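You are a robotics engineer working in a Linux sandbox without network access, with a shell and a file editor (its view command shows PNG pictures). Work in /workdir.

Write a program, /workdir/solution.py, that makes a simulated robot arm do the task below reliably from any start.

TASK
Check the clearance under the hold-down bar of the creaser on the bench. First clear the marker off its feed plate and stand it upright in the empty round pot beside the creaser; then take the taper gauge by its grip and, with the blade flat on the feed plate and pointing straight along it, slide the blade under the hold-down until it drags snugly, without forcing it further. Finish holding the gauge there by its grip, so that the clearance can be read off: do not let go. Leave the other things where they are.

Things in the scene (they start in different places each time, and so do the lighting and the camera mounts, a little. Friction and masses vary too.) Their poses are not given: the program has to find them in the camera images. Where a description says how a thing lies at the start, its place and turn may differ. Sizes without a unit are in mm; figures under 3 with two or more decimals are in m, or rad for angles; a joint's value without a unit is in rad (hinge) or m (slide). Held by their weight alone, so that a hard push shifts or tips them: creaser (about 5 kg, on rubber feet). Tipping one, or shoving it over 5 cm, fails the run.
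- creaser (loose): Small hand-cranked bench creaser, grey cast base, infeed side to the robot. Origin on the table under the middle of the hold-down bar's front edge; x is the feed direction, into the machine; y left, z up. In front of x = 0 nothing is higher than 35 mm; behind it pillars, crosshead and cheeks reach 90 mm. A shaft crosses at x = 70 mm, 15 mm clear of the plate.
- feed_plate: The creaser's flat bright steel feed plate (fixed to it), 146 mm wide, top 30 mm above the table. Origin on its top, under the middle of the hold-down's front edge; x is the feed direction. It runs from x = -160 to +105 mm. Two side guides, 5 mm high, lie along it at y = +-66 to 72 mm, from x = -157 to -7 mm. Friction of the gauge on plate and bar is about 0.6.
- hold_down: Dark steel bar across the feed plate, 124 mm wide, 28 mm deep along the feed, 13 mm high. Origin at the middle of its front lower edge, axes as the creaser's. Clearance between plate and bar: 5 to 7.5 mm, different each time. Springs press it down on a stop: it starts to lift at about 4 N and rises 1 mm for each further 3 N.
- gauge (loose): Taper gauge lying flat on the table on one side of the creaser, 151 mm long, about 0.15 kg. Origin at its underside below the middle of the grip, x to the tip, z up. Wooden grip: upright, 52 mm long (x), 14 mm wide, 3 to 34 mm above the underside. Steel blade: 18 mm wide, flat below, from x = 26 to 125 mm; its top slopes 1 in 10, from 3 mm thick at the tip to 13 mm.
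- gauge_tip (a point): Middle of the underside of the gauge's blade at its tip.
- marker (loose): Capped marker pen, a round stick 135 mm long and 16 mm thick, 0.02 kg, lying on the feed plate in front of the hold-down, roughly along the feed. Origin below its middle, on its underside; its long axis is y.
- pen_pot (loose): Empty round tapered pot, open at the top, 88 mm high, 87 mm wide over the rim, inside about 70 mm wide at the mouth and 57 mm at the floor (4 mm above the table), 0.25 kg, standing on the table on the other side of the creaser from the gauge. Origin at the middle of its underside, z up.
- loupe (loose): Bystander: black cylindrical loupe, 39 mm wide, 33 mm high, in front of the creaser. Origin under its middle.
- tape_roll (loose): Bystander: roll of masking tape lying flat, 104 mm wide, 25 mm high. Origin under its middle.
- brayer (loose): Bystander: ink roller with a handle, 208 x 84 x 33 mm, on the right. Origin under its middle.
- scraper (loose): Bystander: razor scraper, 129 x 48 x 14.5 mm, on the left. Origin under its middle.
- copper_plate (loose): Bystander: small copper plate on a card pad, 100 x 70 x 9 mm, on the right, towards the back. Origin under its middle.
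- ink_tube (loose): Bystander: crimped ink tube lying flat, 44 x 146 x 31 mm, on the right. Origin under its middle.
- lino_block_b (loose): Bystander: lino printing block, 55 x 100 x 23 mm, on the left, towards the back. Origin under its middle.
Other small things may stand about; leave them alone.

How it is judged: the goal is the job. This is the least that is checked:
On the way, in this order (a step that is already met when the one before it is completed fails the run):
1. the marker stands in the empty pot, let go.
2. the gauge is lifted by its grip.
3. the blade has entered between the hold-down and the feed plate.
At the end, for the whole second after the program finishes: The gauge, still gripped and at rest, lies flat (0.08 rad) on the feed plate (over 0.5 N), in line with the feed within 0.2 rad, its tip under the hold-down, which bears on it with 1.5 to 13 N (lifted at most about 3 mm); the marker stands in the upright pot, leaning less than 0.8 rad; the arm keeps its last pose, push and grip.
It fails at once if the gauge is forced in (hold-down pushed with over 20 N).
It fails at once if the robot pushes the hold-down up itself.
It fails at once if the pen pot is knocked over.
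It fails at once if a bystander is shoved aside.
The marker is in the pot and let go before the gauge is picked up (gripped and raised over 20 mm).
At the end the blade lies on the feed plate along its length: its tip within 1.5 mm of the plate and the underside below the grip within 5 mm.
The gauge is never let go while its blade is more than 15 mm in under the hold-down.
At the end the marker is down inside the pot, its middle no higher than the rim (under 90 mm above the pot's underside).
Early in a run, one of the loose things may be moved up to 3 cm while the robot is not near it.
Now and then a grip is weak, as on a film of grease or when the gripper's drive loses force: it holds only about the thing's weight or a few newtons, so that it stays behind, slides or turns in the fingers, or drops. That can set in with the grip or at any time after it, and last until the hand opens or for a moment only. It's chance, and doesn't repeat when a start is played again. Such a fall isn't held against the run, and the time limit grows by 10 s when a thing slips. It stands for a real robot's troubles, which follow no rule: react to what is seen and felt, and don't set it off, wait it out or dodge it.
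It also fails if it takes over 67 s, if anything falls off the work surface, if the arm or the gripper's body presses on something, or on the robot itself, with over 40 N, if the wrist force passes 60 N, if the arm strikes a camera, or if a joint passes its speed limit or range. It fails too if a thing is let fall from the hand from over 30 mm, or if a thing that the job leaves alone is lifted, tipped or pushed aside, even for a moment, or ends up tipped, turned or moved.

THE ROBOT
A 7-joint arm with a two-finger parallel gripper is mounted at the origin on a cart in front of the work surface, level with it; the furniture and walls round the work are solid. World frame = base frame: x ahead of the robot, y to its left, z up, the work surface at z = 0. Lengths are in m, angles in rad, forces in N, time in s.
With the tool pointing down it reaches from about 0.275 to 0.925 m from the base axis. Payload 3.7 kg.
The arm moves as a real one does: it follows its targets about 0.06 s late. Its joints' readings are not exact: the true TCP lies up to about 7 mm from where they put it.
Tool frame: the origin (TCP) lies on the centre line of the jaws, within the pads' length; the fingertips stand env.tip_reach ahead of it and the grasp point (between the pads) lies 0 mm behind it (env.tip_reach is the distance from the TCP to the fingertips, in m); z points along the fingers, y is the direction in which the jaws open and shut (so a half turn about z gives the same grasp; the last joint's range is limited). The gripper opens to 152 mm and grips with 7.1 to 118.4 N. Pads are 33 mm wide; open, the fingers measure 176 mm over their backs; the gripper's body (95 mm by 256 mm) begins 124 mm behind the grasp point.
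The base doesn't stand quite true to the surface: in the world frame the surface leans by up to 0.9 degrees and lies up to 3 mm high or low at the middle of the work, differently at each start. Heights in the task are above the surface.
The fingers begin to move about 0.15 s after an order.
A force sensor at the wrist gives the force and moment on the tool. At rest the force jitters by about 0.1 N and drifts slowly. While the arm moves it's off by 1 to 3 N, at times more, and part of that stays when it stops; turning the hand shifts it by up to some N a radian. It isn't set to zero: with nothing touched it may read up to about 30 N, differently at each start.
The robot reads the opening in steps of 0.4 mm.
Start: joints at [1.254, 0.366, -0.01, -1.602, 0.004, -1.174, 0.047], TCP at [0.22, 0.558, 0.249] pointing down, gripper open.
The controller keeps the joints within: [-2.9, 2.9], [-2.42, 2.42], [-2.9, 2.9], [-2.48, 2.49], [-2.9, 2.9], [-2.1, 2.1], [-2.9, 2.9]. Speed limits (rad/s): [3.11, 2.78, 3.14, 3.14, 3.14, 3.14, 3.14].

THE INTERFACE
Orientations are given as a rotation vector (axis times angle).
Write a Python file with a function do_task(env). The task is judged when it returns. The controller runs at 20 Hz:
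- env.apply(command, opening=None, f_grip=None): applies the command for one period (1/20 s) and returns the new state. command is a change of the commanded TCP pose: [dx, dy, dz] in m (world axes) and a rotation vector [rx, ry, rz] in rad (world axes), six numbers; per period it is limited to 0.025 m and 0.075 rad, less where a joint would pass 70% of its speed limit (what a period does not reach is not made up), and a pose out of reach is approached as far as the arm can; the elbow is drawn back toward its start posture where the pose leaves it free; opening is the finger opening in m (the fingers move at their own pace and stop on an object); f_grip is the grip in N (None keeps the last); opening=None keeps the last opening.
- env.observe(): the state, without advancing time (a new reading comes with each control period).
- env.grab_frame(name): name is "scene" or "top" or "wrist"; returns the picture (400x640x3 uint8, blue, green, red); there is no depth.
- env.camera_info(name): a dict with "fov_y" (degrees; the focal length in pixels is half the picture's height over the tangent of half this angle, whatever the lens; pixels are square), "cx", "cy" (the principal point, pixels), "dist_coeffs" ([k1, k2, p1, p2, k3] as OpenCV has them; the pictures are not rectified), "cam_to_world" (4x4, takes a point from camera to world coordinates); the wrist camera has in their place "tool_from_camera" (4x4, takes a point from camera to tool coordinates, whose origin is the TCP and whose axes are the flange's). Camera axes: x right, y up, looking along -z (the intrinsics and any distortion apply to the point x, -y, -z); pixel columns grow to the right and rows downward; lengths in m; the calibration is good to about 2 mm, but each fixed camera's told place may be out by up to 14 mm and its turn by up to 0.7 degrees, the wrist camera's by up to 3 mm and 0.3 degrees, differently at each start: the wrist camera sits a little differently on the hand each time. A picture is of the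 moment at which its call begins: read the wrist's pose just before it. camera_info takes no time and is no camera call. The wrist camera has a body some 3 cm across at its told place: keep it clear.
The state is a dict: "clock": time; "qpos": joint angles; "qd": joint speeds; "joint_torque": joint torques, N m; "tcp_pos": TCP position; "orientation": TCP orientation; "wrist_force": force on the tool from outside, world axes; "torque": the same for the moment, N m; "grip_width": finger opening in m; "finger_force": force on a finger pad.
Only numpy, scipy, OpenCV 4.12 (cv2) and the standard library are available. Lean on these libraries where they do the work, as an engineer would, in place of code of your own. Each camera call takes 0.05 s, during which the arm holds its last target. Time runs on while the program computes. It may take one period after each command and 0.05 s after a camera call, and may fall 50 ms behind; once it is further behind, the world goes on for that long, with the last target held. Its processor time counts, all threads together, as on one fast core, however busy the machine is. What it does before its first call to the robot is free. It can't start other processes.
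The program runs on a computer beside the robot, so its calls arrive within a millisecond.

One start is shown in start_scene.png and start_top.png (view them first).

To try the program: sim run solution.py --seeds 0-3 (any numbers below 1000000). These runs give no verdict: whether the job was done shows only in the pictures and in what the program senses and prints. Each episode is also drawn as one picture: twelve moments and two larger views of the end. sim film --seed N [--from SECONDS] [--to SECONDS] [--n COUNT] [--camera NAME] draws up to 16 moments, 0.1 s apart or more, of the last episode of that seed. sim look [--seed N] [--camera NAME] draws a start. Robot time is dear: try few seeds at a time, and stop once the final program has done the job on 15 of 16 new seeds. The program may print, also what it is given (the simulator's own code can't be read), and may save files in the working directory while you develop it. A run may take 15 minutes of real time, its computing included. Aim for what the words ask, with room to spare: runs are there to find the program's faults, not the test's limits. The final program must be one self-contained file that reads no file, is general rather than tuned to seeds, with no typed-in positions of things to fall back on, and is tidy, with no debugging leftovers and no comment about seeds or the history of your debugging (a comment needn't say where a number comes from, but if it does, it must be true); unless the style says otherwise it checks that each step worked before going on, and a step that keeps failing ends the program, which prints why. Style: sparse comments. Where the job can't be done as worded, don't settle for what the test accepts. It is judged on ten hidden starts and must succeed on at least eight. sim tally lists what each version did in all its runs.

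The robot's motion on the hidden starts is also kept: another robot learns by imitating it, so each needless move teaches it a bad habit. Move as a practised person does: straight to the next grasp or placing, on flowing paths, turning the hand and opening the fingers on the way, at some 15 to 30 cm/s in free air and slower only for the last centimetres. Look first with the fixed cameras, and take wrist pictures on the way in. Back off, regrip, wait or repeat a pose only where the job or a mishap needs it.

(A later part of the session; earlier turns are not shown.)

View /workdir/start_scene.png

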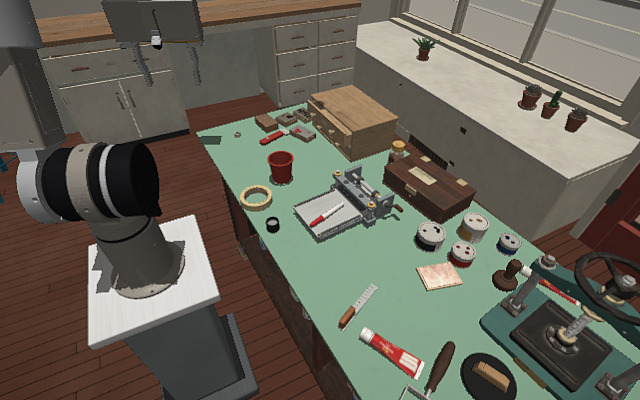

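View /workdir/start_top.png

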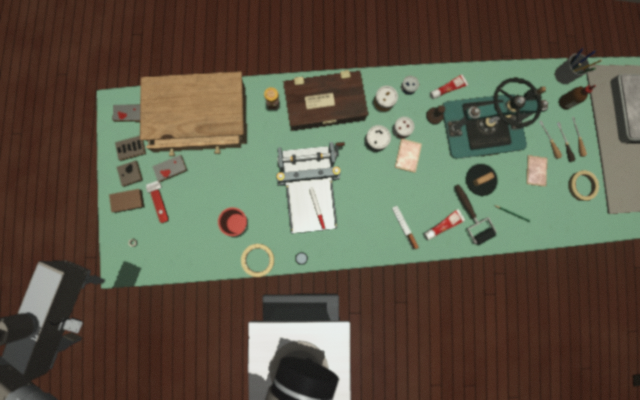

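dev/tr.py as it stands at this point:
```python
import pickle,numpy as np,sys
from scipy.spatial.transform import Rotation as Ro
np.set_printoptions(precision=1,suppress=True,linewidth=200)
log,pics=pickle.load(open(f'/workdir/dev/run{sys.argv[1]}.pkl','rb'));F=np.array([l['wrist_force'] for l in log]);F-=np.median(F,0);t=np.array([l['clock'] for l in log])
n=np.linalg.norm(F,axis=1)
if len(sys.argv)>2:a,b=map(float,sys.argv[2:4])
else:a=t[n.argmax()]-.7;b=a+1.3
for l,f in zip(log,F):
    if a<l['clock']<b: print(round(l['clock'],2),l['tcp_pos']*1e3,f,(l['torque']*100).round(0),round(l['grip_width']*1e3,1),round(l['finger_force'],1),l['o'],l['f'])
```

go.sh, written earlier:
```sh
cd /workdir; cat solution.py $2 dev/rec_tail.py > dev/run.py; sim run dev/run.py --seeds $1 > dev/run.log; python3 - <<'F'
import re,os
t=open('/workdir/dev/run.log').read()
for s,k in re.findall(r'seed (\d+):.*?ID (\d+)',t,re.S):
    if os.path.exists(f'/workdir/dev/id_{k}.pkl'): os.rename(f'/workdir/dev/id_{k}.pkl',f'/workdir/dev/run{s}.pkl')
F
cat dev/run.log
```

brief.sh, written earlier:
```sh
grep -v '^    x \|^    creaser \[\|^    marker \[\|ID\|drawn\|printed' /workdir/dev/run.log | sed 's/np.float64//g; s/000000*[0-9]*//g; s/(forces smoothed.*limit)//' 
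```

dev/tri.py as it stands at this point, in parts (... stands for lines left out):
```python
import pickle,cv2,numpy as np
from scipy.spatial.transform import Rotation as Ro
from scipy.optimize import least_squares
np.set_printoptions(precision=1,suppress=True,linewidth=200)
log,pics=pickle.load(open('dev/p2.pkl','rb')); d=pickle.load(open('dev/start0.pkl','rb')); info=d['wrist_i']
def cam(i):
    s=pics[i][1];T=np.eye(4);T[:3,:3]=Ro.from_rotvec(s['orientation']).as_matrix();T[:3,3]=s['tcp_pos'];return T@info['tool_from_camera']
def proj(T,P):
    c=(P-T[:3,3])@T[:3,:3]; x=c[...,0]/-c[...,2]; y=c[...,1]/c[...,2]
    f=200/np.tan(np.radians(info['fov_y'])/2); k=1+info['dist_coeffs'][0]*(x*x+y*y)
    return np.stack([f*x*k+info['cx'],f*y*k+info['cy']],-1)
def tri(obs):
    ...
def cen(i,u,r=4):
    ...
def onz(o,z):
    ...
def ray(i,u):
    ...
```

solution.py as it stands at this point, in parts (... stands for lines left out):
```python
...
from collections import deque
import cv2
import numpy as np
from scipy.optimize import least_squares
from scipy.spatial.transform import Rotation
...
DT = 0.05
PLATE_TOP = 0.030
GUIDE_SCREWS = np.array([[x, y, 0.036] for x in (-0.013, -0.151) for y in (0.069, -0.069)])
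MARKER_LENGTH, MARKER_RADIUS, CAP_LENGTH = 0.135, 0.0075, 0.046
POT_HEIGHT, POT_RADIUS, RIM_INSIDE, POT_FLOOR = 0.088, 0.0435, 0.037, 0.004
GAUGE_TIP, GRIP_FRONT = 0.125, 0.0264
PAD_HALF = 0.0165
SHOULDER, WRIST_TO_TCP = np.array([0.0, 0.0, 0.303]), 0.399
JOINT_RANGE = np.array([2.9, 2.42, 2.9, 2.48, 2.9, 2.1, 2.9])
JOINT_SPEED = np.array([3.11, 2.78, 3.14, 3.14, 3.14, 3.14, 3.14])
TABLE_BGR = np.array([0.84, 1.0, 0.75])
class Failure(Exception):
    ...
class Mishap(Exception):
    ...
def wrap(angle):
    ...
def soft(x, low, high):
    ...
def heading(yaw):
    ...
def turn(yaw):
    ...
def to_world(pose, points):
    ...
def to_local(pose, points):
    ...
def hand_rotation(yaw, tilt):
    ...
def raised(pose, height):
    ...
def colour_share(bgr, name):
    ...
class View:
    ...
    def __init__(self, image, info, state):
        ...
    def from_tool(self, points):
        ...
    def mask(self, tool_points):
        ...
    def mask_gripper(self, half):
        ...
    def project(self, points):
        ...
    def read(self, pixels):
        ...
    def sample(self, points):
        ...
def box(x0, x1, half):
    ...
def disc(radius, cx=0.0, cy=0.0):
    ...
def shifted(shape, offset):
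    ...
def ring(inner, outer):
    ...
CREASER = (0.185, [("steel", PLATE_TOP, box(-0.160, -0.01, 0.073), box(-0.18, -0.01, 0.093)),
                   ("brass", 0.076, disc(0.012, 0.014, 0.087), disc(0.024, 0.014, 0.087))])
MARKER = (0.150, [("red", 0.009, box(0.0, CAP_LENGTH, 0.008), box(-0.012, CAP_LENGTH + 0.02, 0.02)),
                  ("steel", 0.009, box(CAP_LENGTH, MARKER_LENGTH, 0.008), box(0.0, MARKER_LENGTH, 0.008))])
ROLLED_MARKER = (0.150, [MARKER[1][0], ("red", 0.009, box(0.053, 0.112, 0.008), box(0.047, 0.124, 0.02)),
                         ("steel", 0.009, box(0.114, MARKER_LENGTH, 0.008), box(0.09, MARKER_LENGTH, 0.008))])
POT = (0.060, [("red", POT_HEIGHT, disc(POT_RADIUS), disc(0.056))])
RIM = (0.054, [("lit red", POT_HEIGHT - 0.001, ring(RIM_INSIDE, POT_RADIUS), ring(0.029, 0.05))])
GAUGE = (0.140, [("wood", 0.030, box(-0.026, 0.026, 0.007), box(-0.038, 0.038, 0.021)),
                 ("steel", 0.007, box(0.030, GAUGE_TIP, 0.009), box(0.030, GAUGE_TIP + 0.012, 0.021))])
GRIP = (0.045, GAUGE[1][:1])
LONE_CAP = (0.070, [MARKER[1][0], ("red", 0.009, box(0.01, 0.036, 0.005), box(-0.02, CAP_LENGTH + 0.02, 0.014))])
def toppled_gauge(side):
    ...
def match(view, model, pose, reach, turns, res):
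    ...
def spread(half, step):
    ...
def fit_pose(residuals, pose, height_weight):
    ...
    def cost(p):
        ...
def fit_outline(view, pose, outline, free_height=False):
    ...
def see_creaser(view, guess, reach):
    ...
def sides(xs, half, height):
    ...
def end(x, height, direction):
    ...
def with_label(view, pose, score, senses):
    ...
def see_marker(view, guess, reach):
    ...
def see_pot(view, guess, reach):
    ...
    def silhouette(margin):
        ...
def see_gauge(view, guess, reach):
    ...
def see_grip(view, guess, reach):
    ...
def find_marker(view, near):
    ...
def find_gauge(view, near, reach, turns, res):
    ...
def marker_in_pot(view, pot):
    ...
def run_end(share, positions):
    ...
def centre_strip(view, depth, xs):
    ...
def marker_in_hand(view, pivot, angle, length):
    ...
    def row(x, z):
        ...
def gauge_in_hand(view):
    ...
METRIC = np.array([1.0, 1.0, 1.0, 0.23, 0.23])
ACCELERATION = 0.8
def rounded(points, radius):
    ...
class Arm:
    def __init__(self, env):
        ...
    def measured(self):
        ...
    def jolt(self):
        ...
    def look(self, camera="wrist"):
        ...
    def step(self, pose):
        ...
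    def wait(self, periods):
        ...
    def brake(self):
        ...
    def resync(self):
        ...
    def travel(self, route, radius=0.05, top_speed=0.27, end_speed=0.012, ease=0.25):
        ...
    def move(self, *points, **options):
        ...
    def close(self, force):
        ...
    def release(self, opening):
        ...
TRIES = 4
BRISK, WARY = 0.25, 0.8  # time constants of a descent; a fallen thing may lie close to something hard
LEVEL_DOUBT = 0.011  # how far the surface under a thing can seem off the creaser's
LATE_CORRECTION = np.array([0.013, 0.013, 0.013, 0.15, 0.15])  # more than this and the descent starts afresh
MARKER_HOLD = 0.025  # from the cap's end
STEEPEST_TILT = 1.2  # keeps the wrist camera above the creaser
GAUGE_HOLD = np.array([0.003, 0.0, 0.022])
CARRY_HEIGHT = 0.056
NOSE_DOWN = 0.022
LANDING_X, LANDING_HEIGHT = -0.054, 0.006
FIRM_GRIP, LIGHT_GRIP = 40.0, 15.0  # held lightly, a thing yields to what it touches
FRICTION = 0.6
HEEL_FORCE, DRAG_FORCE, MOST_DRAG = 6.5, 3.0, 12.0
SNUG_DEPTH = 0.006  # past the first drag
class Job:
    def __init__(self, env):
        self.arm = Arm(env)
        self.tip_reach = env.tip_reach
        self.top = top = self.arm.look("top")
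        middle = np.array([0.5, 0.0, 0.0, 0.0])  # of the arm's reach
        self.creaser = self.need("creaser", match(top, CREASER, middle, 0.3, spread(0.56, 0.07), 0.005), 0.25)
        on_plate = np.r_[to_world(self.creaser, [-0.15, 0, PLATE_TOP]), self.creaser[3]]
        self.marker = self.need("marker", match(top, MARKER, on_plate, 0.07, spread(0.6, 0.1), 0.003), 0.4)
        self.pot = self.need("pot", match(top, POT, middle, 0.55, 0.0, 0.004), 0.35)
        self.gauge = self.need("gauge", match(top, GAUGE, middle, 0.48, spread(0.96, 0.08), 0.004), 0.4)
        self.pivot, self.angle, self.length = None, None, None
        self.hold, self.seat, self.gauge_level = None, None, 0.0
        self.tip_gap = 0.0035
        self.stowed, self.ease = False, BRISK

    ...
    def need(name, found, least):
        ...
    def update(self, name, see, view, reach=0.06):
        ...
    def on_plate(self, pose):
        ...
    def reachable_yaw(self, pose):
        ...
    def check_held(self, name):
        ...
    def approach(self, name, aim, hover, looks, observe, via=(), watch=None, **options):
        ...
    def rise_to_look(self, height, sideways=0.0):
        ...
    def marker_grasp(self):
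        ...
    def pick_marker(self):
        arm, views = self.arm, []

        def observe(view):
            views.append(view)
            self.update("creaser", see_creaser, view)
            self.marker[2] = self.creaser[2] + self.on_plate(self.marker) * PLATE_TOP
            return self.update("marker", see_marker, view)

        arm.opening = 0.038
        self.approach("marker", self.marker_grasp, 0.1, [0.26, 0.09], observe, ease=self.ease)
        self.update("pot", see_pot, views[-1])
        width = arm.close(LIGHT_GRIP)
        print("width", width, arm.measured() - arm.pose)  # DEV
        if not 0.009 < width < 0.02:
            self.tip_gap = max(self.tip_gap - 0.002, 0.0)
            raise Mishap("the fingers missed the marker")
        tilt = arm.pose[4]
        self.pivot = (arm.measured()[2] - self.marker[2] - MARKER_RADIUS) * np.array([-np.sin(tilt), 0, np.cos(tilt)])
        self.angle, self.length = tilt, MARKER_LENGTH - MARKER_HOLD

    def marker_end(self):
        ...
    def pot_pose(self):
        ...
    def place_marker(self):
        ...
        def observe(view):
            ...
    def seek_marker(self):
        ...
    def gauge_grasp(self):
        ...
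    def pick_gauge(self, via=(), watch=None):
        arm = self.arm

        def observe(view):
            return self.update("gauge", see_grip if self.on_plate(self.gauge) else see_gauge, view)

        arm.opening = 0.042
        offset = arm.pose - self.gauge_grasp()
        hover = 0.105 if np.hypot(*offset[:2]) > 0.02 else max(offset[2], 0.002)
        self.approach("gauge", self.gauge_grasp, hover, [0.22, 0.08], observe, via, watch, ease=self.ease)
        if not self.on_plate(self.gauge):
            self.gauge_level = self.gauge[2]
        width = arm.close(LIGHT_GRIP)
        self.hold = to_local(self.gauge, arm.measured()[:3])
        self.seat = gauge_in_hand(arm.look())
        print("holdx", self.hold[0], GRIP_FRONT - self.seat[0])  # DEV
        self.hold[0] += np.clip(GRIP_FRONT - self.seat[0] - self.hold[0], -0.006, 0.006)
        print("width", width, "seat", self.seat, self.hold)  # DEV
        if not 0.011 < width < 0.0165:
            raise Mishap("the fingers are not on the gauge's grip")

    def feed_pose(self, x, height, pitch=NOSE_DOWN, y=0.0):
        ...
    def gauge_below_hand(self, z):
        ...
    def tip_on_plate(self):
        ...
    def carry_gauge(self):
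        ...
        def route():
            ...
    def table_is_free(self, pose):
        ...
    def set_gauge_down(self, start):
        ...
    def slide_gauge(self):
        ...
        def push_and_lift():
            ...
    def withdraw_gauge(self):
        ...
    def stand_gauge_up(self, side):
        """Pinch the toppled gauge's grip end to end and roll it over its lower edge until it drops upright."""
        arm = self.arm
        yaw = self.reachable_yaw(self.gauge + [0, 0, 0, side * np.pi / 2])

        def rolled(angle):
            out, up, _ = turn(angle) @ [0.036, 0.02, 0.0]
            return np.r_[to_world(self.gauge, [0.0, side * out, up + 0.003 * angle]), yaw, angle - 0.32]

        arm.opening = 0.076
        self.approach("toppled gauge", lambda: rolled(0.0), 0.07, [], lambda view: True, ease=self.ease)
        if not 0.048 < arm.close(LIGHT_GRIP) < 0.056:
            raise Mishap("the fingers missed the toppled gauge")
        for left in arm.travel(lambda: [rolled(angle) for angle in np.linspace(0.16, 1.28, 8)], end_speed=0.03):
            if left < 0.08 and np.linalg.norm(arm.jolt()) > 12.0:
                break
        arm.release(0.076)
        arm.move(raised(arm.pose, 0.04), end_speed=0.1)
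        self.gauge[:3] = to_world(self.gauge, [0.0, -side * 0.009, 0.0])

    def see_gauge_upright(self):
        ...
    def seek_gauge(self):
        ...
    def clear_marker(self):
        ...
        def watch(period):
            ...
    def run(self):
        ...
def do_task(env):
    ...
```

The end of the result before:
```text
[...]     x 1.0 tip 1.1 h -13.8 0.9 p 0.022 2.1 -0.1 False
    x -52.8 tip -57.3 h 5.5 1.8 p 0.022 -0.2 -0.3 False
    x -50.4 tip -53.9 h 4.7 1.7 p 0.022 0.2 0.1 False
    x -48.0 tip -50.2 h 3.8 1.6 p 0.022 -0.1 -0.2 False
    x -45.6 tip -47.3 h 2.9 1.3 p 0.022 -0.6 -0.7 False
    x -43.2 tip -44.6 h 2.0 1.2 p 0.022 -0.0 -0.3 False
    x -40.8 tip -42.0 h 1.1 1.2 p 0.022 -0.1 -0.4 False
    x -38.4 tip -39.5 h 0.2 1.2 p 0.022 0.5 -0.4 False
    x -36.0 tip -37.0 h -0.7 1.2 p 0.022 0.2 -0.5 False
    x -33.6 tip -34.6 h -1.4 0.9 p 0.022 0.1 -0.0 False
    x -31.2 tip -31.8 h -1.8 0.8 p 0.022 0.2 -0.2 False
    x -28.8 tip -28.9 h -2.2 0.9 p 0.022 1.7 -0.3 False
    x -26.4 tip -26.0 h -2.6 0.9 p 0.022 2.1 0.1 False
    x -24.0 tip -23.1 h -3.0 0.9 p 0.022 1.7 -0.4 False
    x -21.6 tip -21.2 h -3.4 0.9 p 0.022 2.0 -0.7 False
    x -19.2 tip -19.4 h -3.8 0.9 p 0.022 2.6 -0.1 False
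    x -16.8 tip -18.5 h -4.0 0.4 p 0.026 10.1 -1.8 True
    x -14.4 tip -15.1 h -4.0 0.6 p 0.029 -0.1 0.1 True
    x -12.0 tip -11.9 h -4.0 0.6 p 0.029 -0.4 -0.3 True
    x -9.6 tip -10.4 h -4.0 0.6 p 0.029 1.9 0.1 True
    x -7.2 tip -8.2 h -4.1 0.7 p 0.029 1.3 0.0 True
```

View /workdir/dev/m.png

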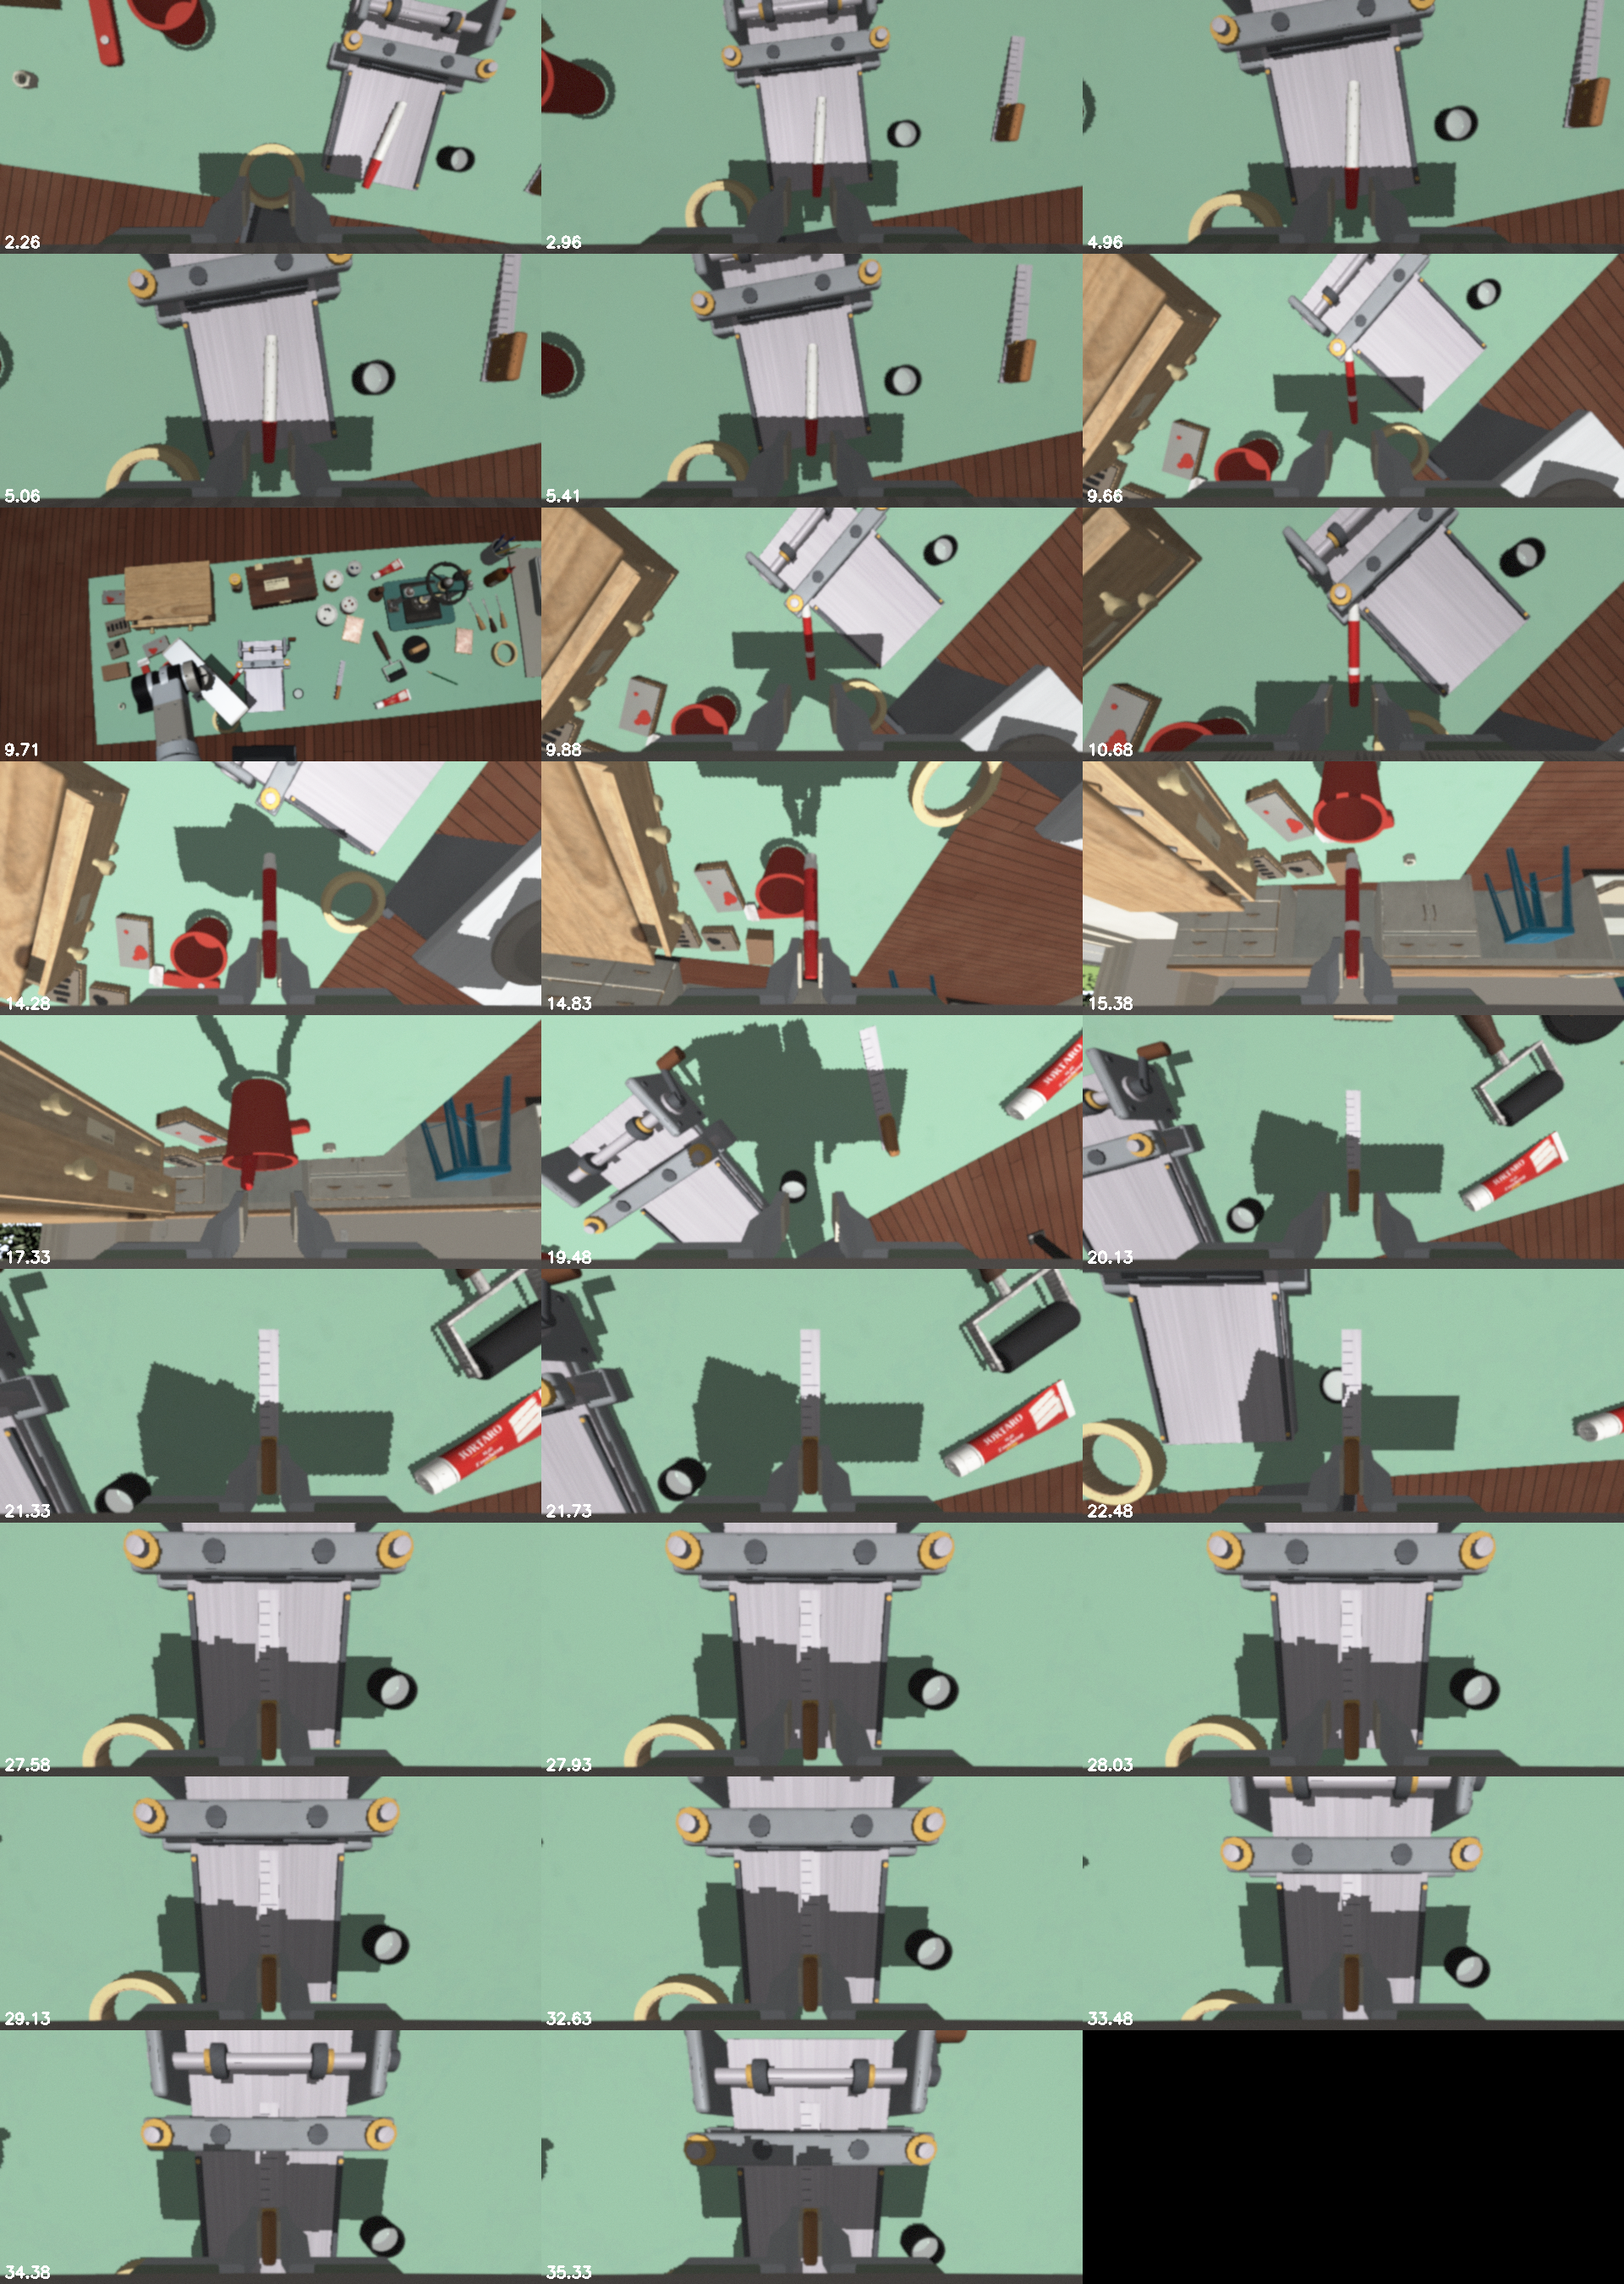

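```bash
cd /workdir && python3 - <<'EOF'
import pickle,glob,numpy as np
exec(open('solution.py').read())
for k in range(12):
    log,pics=pickle.load(open(f'dev/run{k}.pkl','rb'))
    i=[j for j,l in enumerate(log) if l['o']==0 and l['finger_force']>5][1]
    l=log[i];R=Rotation.from_rotvec(l['orientation']).as_matrix();t=np.arcsin(R[2,0]);w=l['grip_width']*1e3
    xc=(w/2-5.6)/.05
    F=np.array([m['wrist_force'] for m in log[i-12:i+8]])-log[i-14]['wrist_force']
    print(k,'tilt %.2f w %.1f xc %.0f err %.1f'%(t,w,xc,4-t*(xc-8.5)),'z',round(l['tcp_pos'][2]*1e3,1),'Fz',np.round(F[:,2],0))
EOF
grep -n "tip_reach" dev/probe*.py | head -3; cat dev/probe2.py | head -60
```

```text
0 tilt 0.22 w 13.2 xc 20 err 1.5 z 47.7 Fz [ 0.  0.  1.  1.  1.  1.  0.  1.  1.  1.  1.  2.  5.  8.  0. -1. -2. -2.
 -1. -0.]
1 tilt 0.14 w 14.0 xc 28 err 1.3 z 45.8 Fz [-0. -1. -1. -1. -0. -0. -1. -0.  0.  0. -0.  1. -0. -0. -1. -3. -2. -2.
 -1. -1.]
2 tilt 0.17 w 14.0 xc 28 err 0.7 z 43.3 Fz [ 0.  1.  1.  1.  1.  1.  1.  1.  1.  1.  1.  2.  1.  1.  0. -2. -2. -1.
 -2.  0.]
3 tilt 0.13 w 12.4 xc 12 err 3.5 z 43.2 Fz [-0. -0. -0. -0. -0. -0.  0.  0. -0. -0. -0.  0.  0.  0. 10.  2. -2.  0.
  1.  2.]
4 tilt 0.22 w 14.0 xc 28 err -0.3 z 46.9 Fz [ 0. -1.  0.  1.  0.  0. -0.  0.  0.  0.  0.  1.  0.  1. -0. -3. -3. -2.
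 -2. -3.]
5 tilt 0.22 w 14.0 xc 28 err -0.3 z 43.0 Fz [ 0.  0.  0.  1.  0.  0.  0.  1.  1.  1.  1.  1.  1.  1.  1. -1. -2. -1.
 -2. -0.]
6 tilt 0.13 w 12.8 xc 16 err 3.0 z 50.2 Fz [ 0.  0.  0.  1.  0.  1.  0.  0.  0.  0.  0.  2. 20. 20. 20. 11. -3. -3.
 -2. -1.]
7 tilt 0.22 w 12.4 xc 12 err 3.2 z 46.8 Fz [ 0.  1.  0.  1.  1.  0.  1.  1.  1.  1.  0.  1.  2.  3.  1. -2. -3. -1.
 -3. -2.]
8 tilt 0.22 w 13.2 xc 20 err 1.5 z 45.1 Fz [ 0. -0. -0.  0. -0. -0. -0. -0.  0.  0. -0.  2.  7.  7.  1. -2. -3. -3.
 -2. -3.]
9 tilt 0.22 w 13.6 xc 24 err 0.6 z 43.1 Fz [ 1.  1.  1.  1.  1.  1.  1.  1.  1.  1.  1.  4. 12. 18.  3. -0. -2. -2.
 -1.  0.]
10 tilt 0.22 w 14.0 xc 28 err -0.3 z 44.7 Fz [-1.  0. -0. -0. -1. -0.  0.  1.  1.  0.  0.  2.  4.  5.  0. -3. -3. -2.
 -1. -1.]
11 tilt 0.18 w 13.2 xc 20 err 1.9 z 42.0 Fz [-1.  0. -0. -0. -0. -0. -0.  0.  0. -0.  0.  0. -0.  0.  0. -3. -3. -2.
 -2. -1.]
import numpy as np, pickle
from scipy.spatial.transform import Rotation as Ro
def ori(yaw,tilt=0): return Ro.from_euler('z',yaw)*Ro.from_euler('y',-tilt)*Ro.from_euler('x',np.pi)
def do_task(env):
    s=env.observe(); C={'p':s['tcp_pos'].copy(),'R':Ro.from_rotvec(s['orientation'])}; log=[]; pics=[]
    def step(p,R,o=None,f=None):
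        s=env.apply(np.r_[p-C['p'],(R*C['R'].inv()).as_rotvec()],o,f); C['p']=p;C['R']=R
        log.append(dict(s,cp=p,cR=R.as_rotvec())); return s
    def pic(tag):
        s=env.observe(); pics.append((tag,s,env.grab_frame('wrist')))
    def go(p,R,T,o=None,shots=()):
        p0,R0=C['p'],C['R']; n=int(T*20); d=(R*R0.inv()).as_rotvec(); p=np.array(p)
        for i in range(1,n+1):
            u=i/n; u=u*u*(3-2*u); step(p0+(p-p0)*u,Ro.from_rotvec(d*u)*R0,o)
            if i in shots: pic('mv')
    def wait(n,o=None):
        for i in range(n): step(C['p'],C['R'],o)
    pic('start')
    go([.46,.09,.16],ori(0,.3),2.6,.045,(20,28,36,44)); wait(4); pic('a')
    go([.50,.09,.09],ori(0,.6),1); wait(4); pic('b')
    go([.53,.04,.07],ori(-.2,.6),1,0.0); wait(8); pic('closed'); f0=env.observe()['wrist_force']
    for i in range(50):
        s=step(C['p']-[0,0,.0007],C['R'])
        if s['wrist_force'][2]-f0[2]>6: break
    wait(6); print('touch',s['tcp_pos']); pic('touch')
    go([.53,.04,.15],ori(-.2,.6),.8,.03)
    go([.51,.32,.22],ori(.5,-.85),2.2,None,(10,20,30)); wait(4); pic('pot')
    go([.51,.32,.16],ori(.5,-.85),.7); wait(4); pic('pot2')
    go([.48,0,.2],ori(0,0),2,.05)
    go([.466,-.33,.12],ori(-.5,0),1.8,None,(18,27)); wait(4); pic('g')
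    go([.466,-.33,.06],ori(-.5,0),.7); wait(4); pic('g2')
    go([.466,-.2,.12],ori(-.4,0),.9)
    go([.51,.08,.1],ori(-.2,0),1.4); wait(4); pic('c')
    pickle.dump((log,pics),open('/workdir/dev/p2.pkl','wb'))
```

```bash
cd /workdir && python3 - <<'EOF'
import pickle,glob,numpy as np
exec(open('solution.py').read())
log,pics=pickle.load(open('dev/p2.pkl','rb'))
d=pickle.load(open('dev/start0.pkl','rb'))
v=View(d['top'],d['top_i'],d['s']);c,_=match(v,CREASER,np.array([.5,0,0,0]),.3,spread(.56,.07),.005)
for tag,s,im in pics:
    if tag in('a','b','closed','touch','c'):
        p=see_creaser(View(im,d['wrist_i'],s),c,.06);print(tag,p,s['tcp_pos'])
for l in log:
    if abs(l['cp'][0]-.53)<1e-4 and l['cp'][2]<.058: print(round(l['clock'],2),np.round(l['cp'][2]*1e3,1),np.round(l['tcp_pos']*1e3,2),np.round(l['wrist_force'],1),np.round(l['torque'],3))
im=[p for p in pics if p[0]=='touch'][0][2]
log,pics=pickle.load(open('dev/run3.pkl','rb'))
cv2.imwrite('dev/z.png',np.hstack([cv2.resize(x[170:300,250:390],None,fx=6,fy=6,interpolation=cv2.INTER_CUBIC) for x in (im,pics[12][2])]))
print(d['wrist_i'])
EOF
grep -rn "tip_reach\|tip reach" dev/*.log dev/*.txt 2>/dev/null | head -3; sim film --seed 3 --from 6.7 --to 6.8 --n 1 --camera scene
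```

View /workdir/dev/z.png

```text
a [ 6.28885814e-01  5.30641050e-02 -7.62834802e-05 -1.87053973e-01] [0.45990189 0.08833076 0.15994563]
b [ 0.62944157  0.05268198 -0.00157245 -0.18979238] [0.49895862 0.08937596 0.08849456]
closed [ 0.62908106  0.0537252  -0.00143674 -0.19014469] [0.52892412 0.03950912 0.06870782]
touch [ 0.62902115  0.05390819 -0.00128929 -0.19075963] [0.53060941 0.04028445 0.04668175]
c [ 6.29244008e-01  5.43682401e-02  4.83414777e-04 -1.89133373e-01] [0.49839281 0.07071282 0.08930037]
6.7 57.4 [531.26  41.1   60.03] [  5.6   7.4 -13.1] [0.373 1.403 0.159]
6.75 56.7 [530.97  40.9   58.92] [  5.2   7.3 -13.3] [0.374 1.401 0.156]
6.8 56.0 [530.75  40.75  57.93] [  4.9   7.3 -13.4] [0.379 1.411 0.168]
6.85 55.3 [530.6   40.64  57.04] [  5.5   7.3 -13.1] [0.383 1.402 0.153]
6.9 54.6 [530.5   40.57  56.21] [  4.8   7.3 -12.8] [0.383 1.403 0.17 ]
6.95 53.9 [530.44  40.52  55.44] [  5.    7.4 -13.1] [0.38  1.383 0.157]
7.0 53.2 [530.39  40.49  54.7 ] [  5.    7.6 -13.3] [0.393 1.403 0.161]
7.05 52.5 [530.35  40.47  53.97] [  5.1   7.1 -13.2] [0.372 1.381 0.166]
7.1 51.8 [530.33  40.45  53.25] [  5.1   7.6 -13.2] [0.375 1.391 0.16 ]
7.15 51.1 [530.31  40.44  52.54] [  5.1   7.6 -13.1] [0.391 1.373 0.156]
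7.2 50.4 [530.3   40.44  51.83] [  5.    7.5 -13.4] [0.388 1.373 0.163]
7.25 49.7 [530.29  40.43  51.12] [  5.    7.5 -13.7] [0.368 1.388 0.156]
7.3 49.0 [530.28  40.43  50.42] [  5.2   7.4 -13.5] [0.365 1.39  0.151]
7.35 48.3 [530.27  40.42  49.71] [  5.4   7.4 -13. ] [0.38  1.379 0.149]
7.4 47.6 [530.27  40.42  49.01] [  5.1   7.3 -13. ] [0.39  1.389 0.167]
7.45 46.9 [530.27  40.42  48.31] [  5.2   7.5 -13.4] [0.384 1.384 0.158]
7.5 46.2 [530.29  40.41  47.63] [  4.    7.4 -10.3] [0.325 1.167 0.142]
7.55 45.5 [530.5   40.35  47.2 ] [-4.6 10.3  5.8] [0.535 1.012 0.286]
7.6 45.5 [530.6   40.29  46.9 ] [-11.9  12.9  18.8] [0.774 0.736 0.481]
7.65 45.5 [530.59  40.28  46.81] [-12.6  13.3  20.9] [0.862 0.626 0.531]
7.7 45.5 [530.59  40.28  46.78] [-13.2  13.9  22.2] [0.919 0.605 0.597]
7.75 45.5 [530.59  40.28  46.75] [-13.8  14.3  23.5] [0.969 0.507 0.629]
7.8 45.5 [530.6   40.28  46.72] [-14.4  14.8  25.5] [0.982 0.419 0.639]
7.85 45.5 [530.61  40.28  46.68] [-15.6  15.1  27.7] [1.04  0.346 0.679]
7.95 46.7 [530.61  40.28  46.64] [-16.1  16.3  29.2] [1.251 0.285 0.801]
8.0 50.0 [530.6   40.24  46.66] [-14.3  18.8  26.4] [1.98  0.187 1.285]
8.05 55.1 [529.84  40.07  47.21] [12.2 10.8 -8.8] [ 0.763 -0.699  0.655]
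{'fov_y': 66.88407560050952, 'cx': 320.7241140365628, 'cy': 197.19552148086711, 'dist_coeffs': array([0.01766297, 0.        , 0.        , 0.        , 0.        ]), 'tool_from_camera': array([[-3.98351318e-04,  9.74559340e-01,  2.24129281e-01,
         8.03719515e-02],
       [ 9.99999920e-01,  3.78463416e-04,  1.31692875e-04,
         3.36532732e-03],
       [ 4.35177885e-05,  2.24129315e-01, -9.74559412e-01,
        -2.32576761e-01],
       [ 0.00000000e+00,  0.00000000e+00,  0.00000000e+00,
         1.00000000e+00]])}
picture: /workdir/pics/part_6_3.png
```

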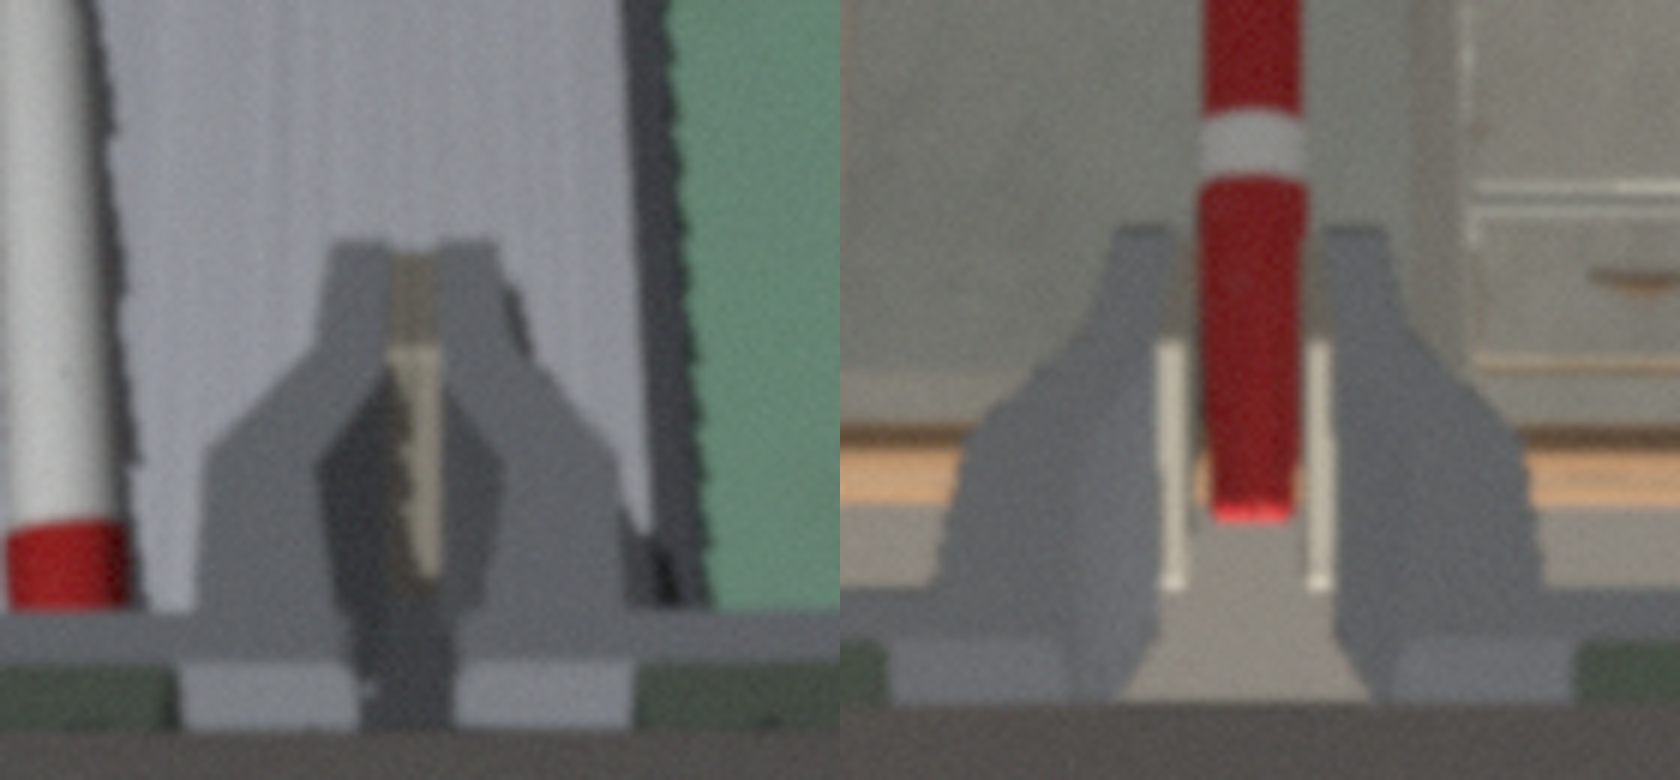

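```bash
cd /workdir && cat > /tmp/e4.py <<'EOF'
exec(open('dev/ed.py').read())
rep("self.tip_gap = 0.0035","self.tip_gap = 0.002")
rep("observe, ease=self.ease)","observe, ease=self.ease, end_speed=0.008)")
rep('''        if not 0.009 < width < 0.02:
            self.tip_gap = max(self.tip_gap - 0.002, 0.0)
''','''        if width < 0.013:  # pinched above its middle: another try would have to go deeper
            self.tip_gap = max(self.tip_gap - 0.0015, -0.001)
        if not 0.009 < width < 0.02:
''')
rep("self.hold[0], -0.006, 0.006)","self.hold[0], -0.012, 0.012)")
save()
EOF
python3 /tmp/e4.py; bash dev/go.sh 3 dev/inj.py >/dev/null; bash dev/brief.sh | grep -v dz
```

```text
seed 3: ran (36.85 s, 0.85 s of it while the program computed)
  peaks : {'wrist_N': 40.15, 'joint_speed': 0.31}
    pot None 3.92
    width 0.013192 [0.0003 0.0005 0.0008 0.0001 0.0018]
    in hand 0.13 0.111
    pot [ 0.5156  0.3158  0.0013 -1.4999] 5.97
    in hand 0.13 0.111
    pot [ 0.5156  0.3162  0.001  -1.4621] 6.52
    in hand 0.13 0.111
    pot [ 0.5157  0.3155  0.0016 -1.6179] 7.07
    gauge [ 0.4387 -0.2875 -0.0063 -0.2132] 11.22
    gauge [ 0.4384 -0.2864 -0.0036 -0.2206] 11.82
    holdx 0.0024672187776795884 0.0011499999999999566
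    width 0.013968 seat ((0.02525), (0.123)) [0.0011 0.0007 0.0227]
    seat 0.02525 0.123 0.0 False
    INJECT 13.9667 2 0.9 6 0.004
    seat -0.024 -0.022 0.377 False
    At 14.3 s: the gauge is not in the fingers.
    find [(array([ 0.3624, -0.18  , -0.0036,  0.    ]), 0.46241337060928345, 0), (array([ 0.3584, -0.18  , -0.0036,  0.    ]), 0.36848053336143494, 1), (array([ 0.3624, -0.164 , -0.0036, -0.1   ]), 0.5265424251556396, -1)]
    find [(array([ 0.3644, -0.18  , -0.0036,  0.04  ]), 0.5491752028465271, 0), (array([ 0.3644, -0.194 , -0.0036,  0.16  ]), 0.4809316098690033, 1), (array([ 0.3644, -0.164 , -0.0036, -0.12  ]), 0.795346736907959, -1)]
    At 20.5 s: the fingers missed the toppled gauge.
    gauge None 20.99
    find [(array([ 0.3484, -0.176 , -0.0036, -0.2   ]), 0.4983000159263611, 0), (array([ 0.3444, -0.188 , -0.0036, -0.1   ]), 0.44200941920280457, 1), (array([ 0.3524, -0.156 , -0.0036, -0.4   ]), 0.6990112662315369, -1)]
    find [(array([ 0.3504, -0.172 , -0.0036, -0.26  ]), 0.5378338098526001, 0), (array([ 0.3464, -0.186 , -0.0036, -0.14  ]), 0.46490955352783203, 1), (array([ 0.3524, -0.156 , -0.0036, -0.42  ]), 0.7908819913864136, -1)]
    At 27.9 s: the fingers missed the toppled gauge.
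    gauge None 28.39
    find [(array([ 0.3524, -0.16  , -0.0036, -0.9   ]), 0.5390332937240601, 0), (array([ 0.3364, -0.164 , -0.0036, -0.8   ]), 0.4473322629928589, 1), (array([ 0.3644, -0.148 , -0.0036, -1.1   ]), 0.7209319472312927, -1)]
    find [(array([ 0.3484, -0.158 , -0.0036, -0.88  ]), 0.5127401351928711, 0), (array([ 0.3384, -0.164 , -0.0036, -0.8   ]), 0.4558977782726288, 1), (array([ 0.3604, -0.148 , -0.0036, -1.04  ]), 0.7816509008407593, -1)]
    At 35.5 s: the fingers missed the toppled gauge.
    Stopped: the fingers missed the toppled gauge, after 4 tries.
1 run
```

```bash
cd /workdir && python3 dev/tr.py 3 19.6 20.9 | cut -c1-150; python3 - <<'EOF'
import pickle,numpy as np
log,pics=pickle.load(open('/workdir/dev/run3.pkl','rb'))
F=np.array([l['wrist_force'] for l in log]);d=np.linalg.norm(F[4:]-F[:-4],axis=1)
print([(round(log[i+4]['clock'],2),round(d[i])) for i in np.where(d>10)[0]])
EOF
sim film --seed 3 --from 19.9 --to 20.6 --n 6 --camera wrist
```

```text
19.64 [ 361.2 -198.7   21.6] [-0.1 -0.1  0.2] [-66.   6.   1.] 76.0 0.0 0.076 40.0
19.69 [ 361.  -198.9   20.7] [0.2 0.  0.1] [-66.   4.   1.] 76.0 0.0 0.076 40.0
19.74 [ 360.9 -199.    19.9] [ 0.1 -0.   0.2] [-66.   5.   1.] 76.0 0.0 0.076 40.0
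19.79 [ 360.8 -199.1   19.1] [ 0.3 -0.6  0.2] [-65.   4.   0.] 76.0 0.0 0.076 40.0
19.84 [ 360.7 -199.1   18.4] [ 0.3 -0.1  0. ] [-65.   5.  -0.] 76.0 0.0 0.076 40.0
19.89 [ 360.6 -199.2   17.7] [-0.  -0.1  0.1] [-65.   5.   2.] 76.0 0.0 0.076 40.0
19.94 [ 360.5 -199.2   17.1] [-0.3 -0.1 -0. ] [-67.   4.   1.] 76.0 0.0 0.0 15.0
19.99 [ 360.4 -199.1   16.8] [-0.   0.2  0.2] [-65.   2.  -1.] 76.0 0.0 0.0 15.0
20.04 [ 360.2 -199.1   16.6] [-0.2 -0.   0.2] [-66.   5.  -0.] 76.0 0.0 0.0 15.0
20.09 [ 360.1 -199.    16.4] [-0.2  0.1 -0. ] [-66.   4.   0.] 71.0 0.0 0.0 15.0
20.14 [ 359.9 -198.9   16.2] [-0.3 -0.  -0.3] [-65.   4.   0.] 62.1 0.0 0.0 15.0
20.19 [ 359.8 -198.9   16. ] [ 1.6  0.3 -0.4] [-65. -49. -16.] 51.6 1.0 0.0 15.0
20.24 [ 360.4 -199.2   15.8] [ 4.6 -2.5  8.8] [ -52. -113.  -44.] 40.7 9.6 0.0 15.0
20.29 [ 360.6 -199.4   15.6] [ 2.8 -1.7  4.8] [-62. -71. -28.] 29.5 5.7 0.0 15.0
20.34 [ 360.7 -199.4   15.6] [ 2.5 -1.2  5.3] [-50. -76. -26.] 18.2 4.7 0.0 15.0
20.39 [ 361.4 -199.8   15.5] [ 8.4 -6.  24.4] [   0. -263.  -82.] 7.8 16.2 0.0 15.0
20.44 [ 361.7 -200.    15.4] [ 7.4 -6.8 30.1] [  26. -237.  -73.] 5.4 19.1 0.0 15.0
20.49 [ 361.6 -200.    15.3] [ 7.4 -6.5 32.4] [  52. -237.  -73.] 5.4 20.0 0.0 15.0
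20.54 [ 361.6 -200.1   15.3] [ 7.2 -6.4 34.9] [  75. -226.  -68.] 5.4 21.2 0.0 15.0
20.59 [ 361.7 -200.1   15.2] [ 6.6 -6.6 37.6] [  98. -217.  -64.] 5.4 22.4 0.0 15.0
20.64 [ 361.7 -200.1   15.2] [ 5.9 -6.6 40.4] [ 120. -206.  -60.] 5.4 23.7 0.0 15.0
20.69 [ 361.7 -200.1   15.3] [ 4.7 -5.1 33.2] [ 105. -166.  -47.] 5.4 20.1 0.042 15.0
20.74 [ 361.7 -200.1   15.3] [ 5.3 -5.8 34.1] [  87. -192.  -55.] 5.4 20.6 0.042 15.0
20.79 [ 361.7 -200.1   15.3] [ 5.7 -5.8 33.5] [  85. -191.  -57.] 5.4 20.4 0.042 15.0
20.84 [ 362.1 -200.4   15.1] [11.1 -5.  21.5] [   3. -295. -102.] 10.1 10.2 0.042 15.0
20.89 [ 362.5 -200.6   14.8] [ 7.5 -4.8 14.2] [ -58. -190.  -68.] 19.4 6.5 0.042 15.0
[(13.32, 11), (20.24, 10), (20.39, 26), (20.44, 22), (20.49, 28), (20.54, 30), (20.59, 13), (20.64, 10), (20.84, 20), (20.89, 19), (20.94, 29), (20.99, 31), (21.09, 24), (21.14, 18), (28.34, 11), (28.39, 12), (28.49, 11)]
picture: /workdir/pics/part_7_3.png
```

View /workdir/pics/part_7_3.png

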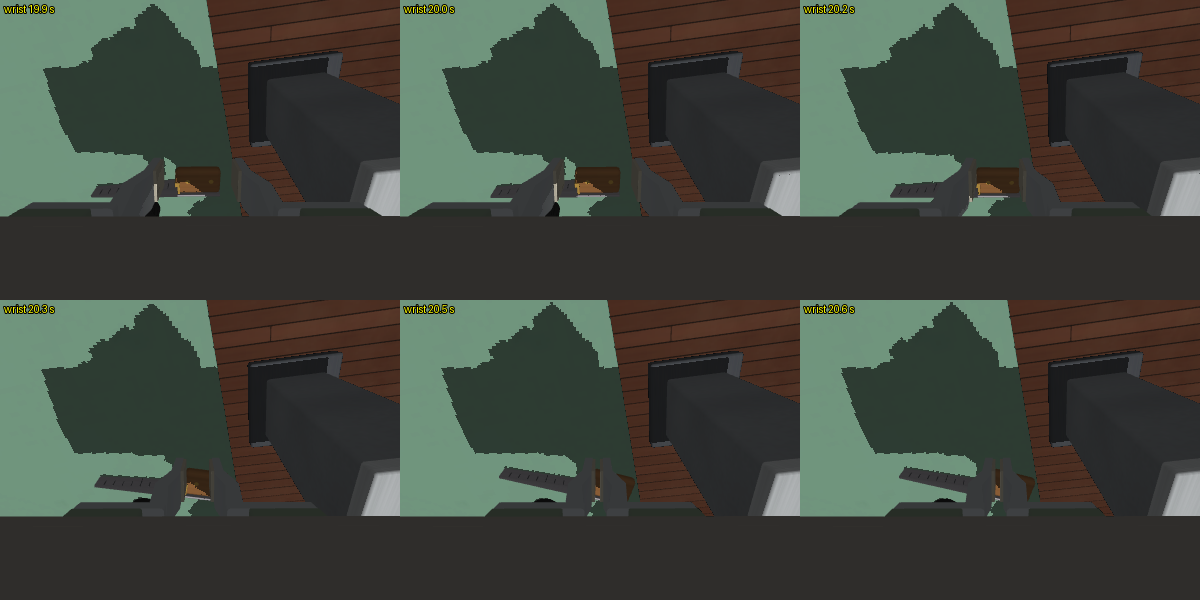

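```bash
cd /workdir && cat > /tmp/e5.py <<'EOF'
exec(open('dev/ed.py').read())
rep("[0.036, 0.02, 0.0]","[0.035, 0.0165, 0.0]")
rep("up + 0.003 * angle]), yaw, angle - 0.32]","up + 0.004 * angle]), yaw, angle - 0.14]")
rep("np.linspace(0.16, 1.28, 8)","np.linspace(0.15, 1.2, 8)")
save()
EOF
python3 /tmp/e5.py; bash dev/go.sh 3 dev/inj.py >/dev/null; bash dev/brief.sh | grep -v dz
```

```text
seed 3: ran (36.63 s, 0.43 s of it while the program computed)
  peaks : {'wrist_N': 19.93, 'joint_speed': 0.71}
    pot None 3.86
    width 0.013192 [0.0003 0.0004 0.0009 0.0001 0.0018]
    in hand 0.13 0.111
    pot [ 0.5156  0.3161  0.0011 -1.4993] 5.91
    in hand 0.13 0.111
    pot [ 0.5157  0.316   0.0011 -1.4621] 6.46
    in hand 0.13 0.111
    pot [ 0.5157  0.3156  0.0016 -1.6138] 7.01
    gauge [ 0.4387 -0.2875 -0.0064 -0.2127] 11.16
    gauge [ 0.4386 -0.2868 -0.0052 -0.2178] 11.76
    holdx 0.0024578153073749024 0.0013999999999999568
    width 0.013968 seat ((0.025), (0.12325)) [0.0014 0.0008 0.0227]
    seat 0.02475 0.123 0.00065 False
    INJECT 13.9083 2 0.9 6 0.004
    seat -0.024 -0.022 0.37765 False
    At 14.2 s: the gauge is not in the fingers.
    find [(array([ 0.3625, -0.18  , -0.0052, -0.1   ]), 0.4769624173641205, 0), (array([ 0.3665, -0.192 , -0.0052,  0.    ]), 0.3804170489311218, 1), (array([ 0.3665, -0.168 , -0.0052, -0.2   ]), 0.5423060059547424, -1)]
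    find [(array([ 0.3645, -0.18  , -0.0052, -0.06  ]), 0.5434415936470032, 0), (array([ 0.3625, -0.196 , -0.0052,  0.06  ]), 0.4868624806404114, 1), (array([ 0.3665, -0.166 , -0.0052, -0.22  ]), 0.7962803244590759, -1)]
    find [(array([ 0.3685, -0.1552, -0.0052, -0.2   ]), 0.8320085406303406, 0), (array([ 0.3645, -0.1652, -0.0052, -0.16  ]), 0.4608343541622162, 1), (array([ 0.3705, -0.1432, -0.0052, -0.32  ]), 0.44228026270866394, -1)]
    gauge [ 0.3668 -0.1543 -0.0071 -0.1995] 25.98
    gauge [ 0.3671 -0.1537 -0.0064 -0.2033] 26.43
    holdx 0.0031629258459722484 0.002899999999999958
    width 0.013968 seat ((0.0235), (0.12275)) [0.0029 0.0003 0.0211]
    seat 0.0235 0.12275 0.0 False
    seat 0.0235 0.12275 0.0 False
    slip 0.0005 ((-0.4407070633672634), (0.20269283321445453)) -0.1655450549145161
    slip 0.00025 ((-0.5601015392014899), (2.983733738687416)) -0.04163084878732404
    slip 0.00025 ((2.846173081591285), (2.310984387525482)) -0.04163084878732404
    slip 0.0005 ((5.728744010381253), (4.797182399147144)) -0.04163084878732404
    The gauge drags snugly with its tip 49 mm in.
1 run
```

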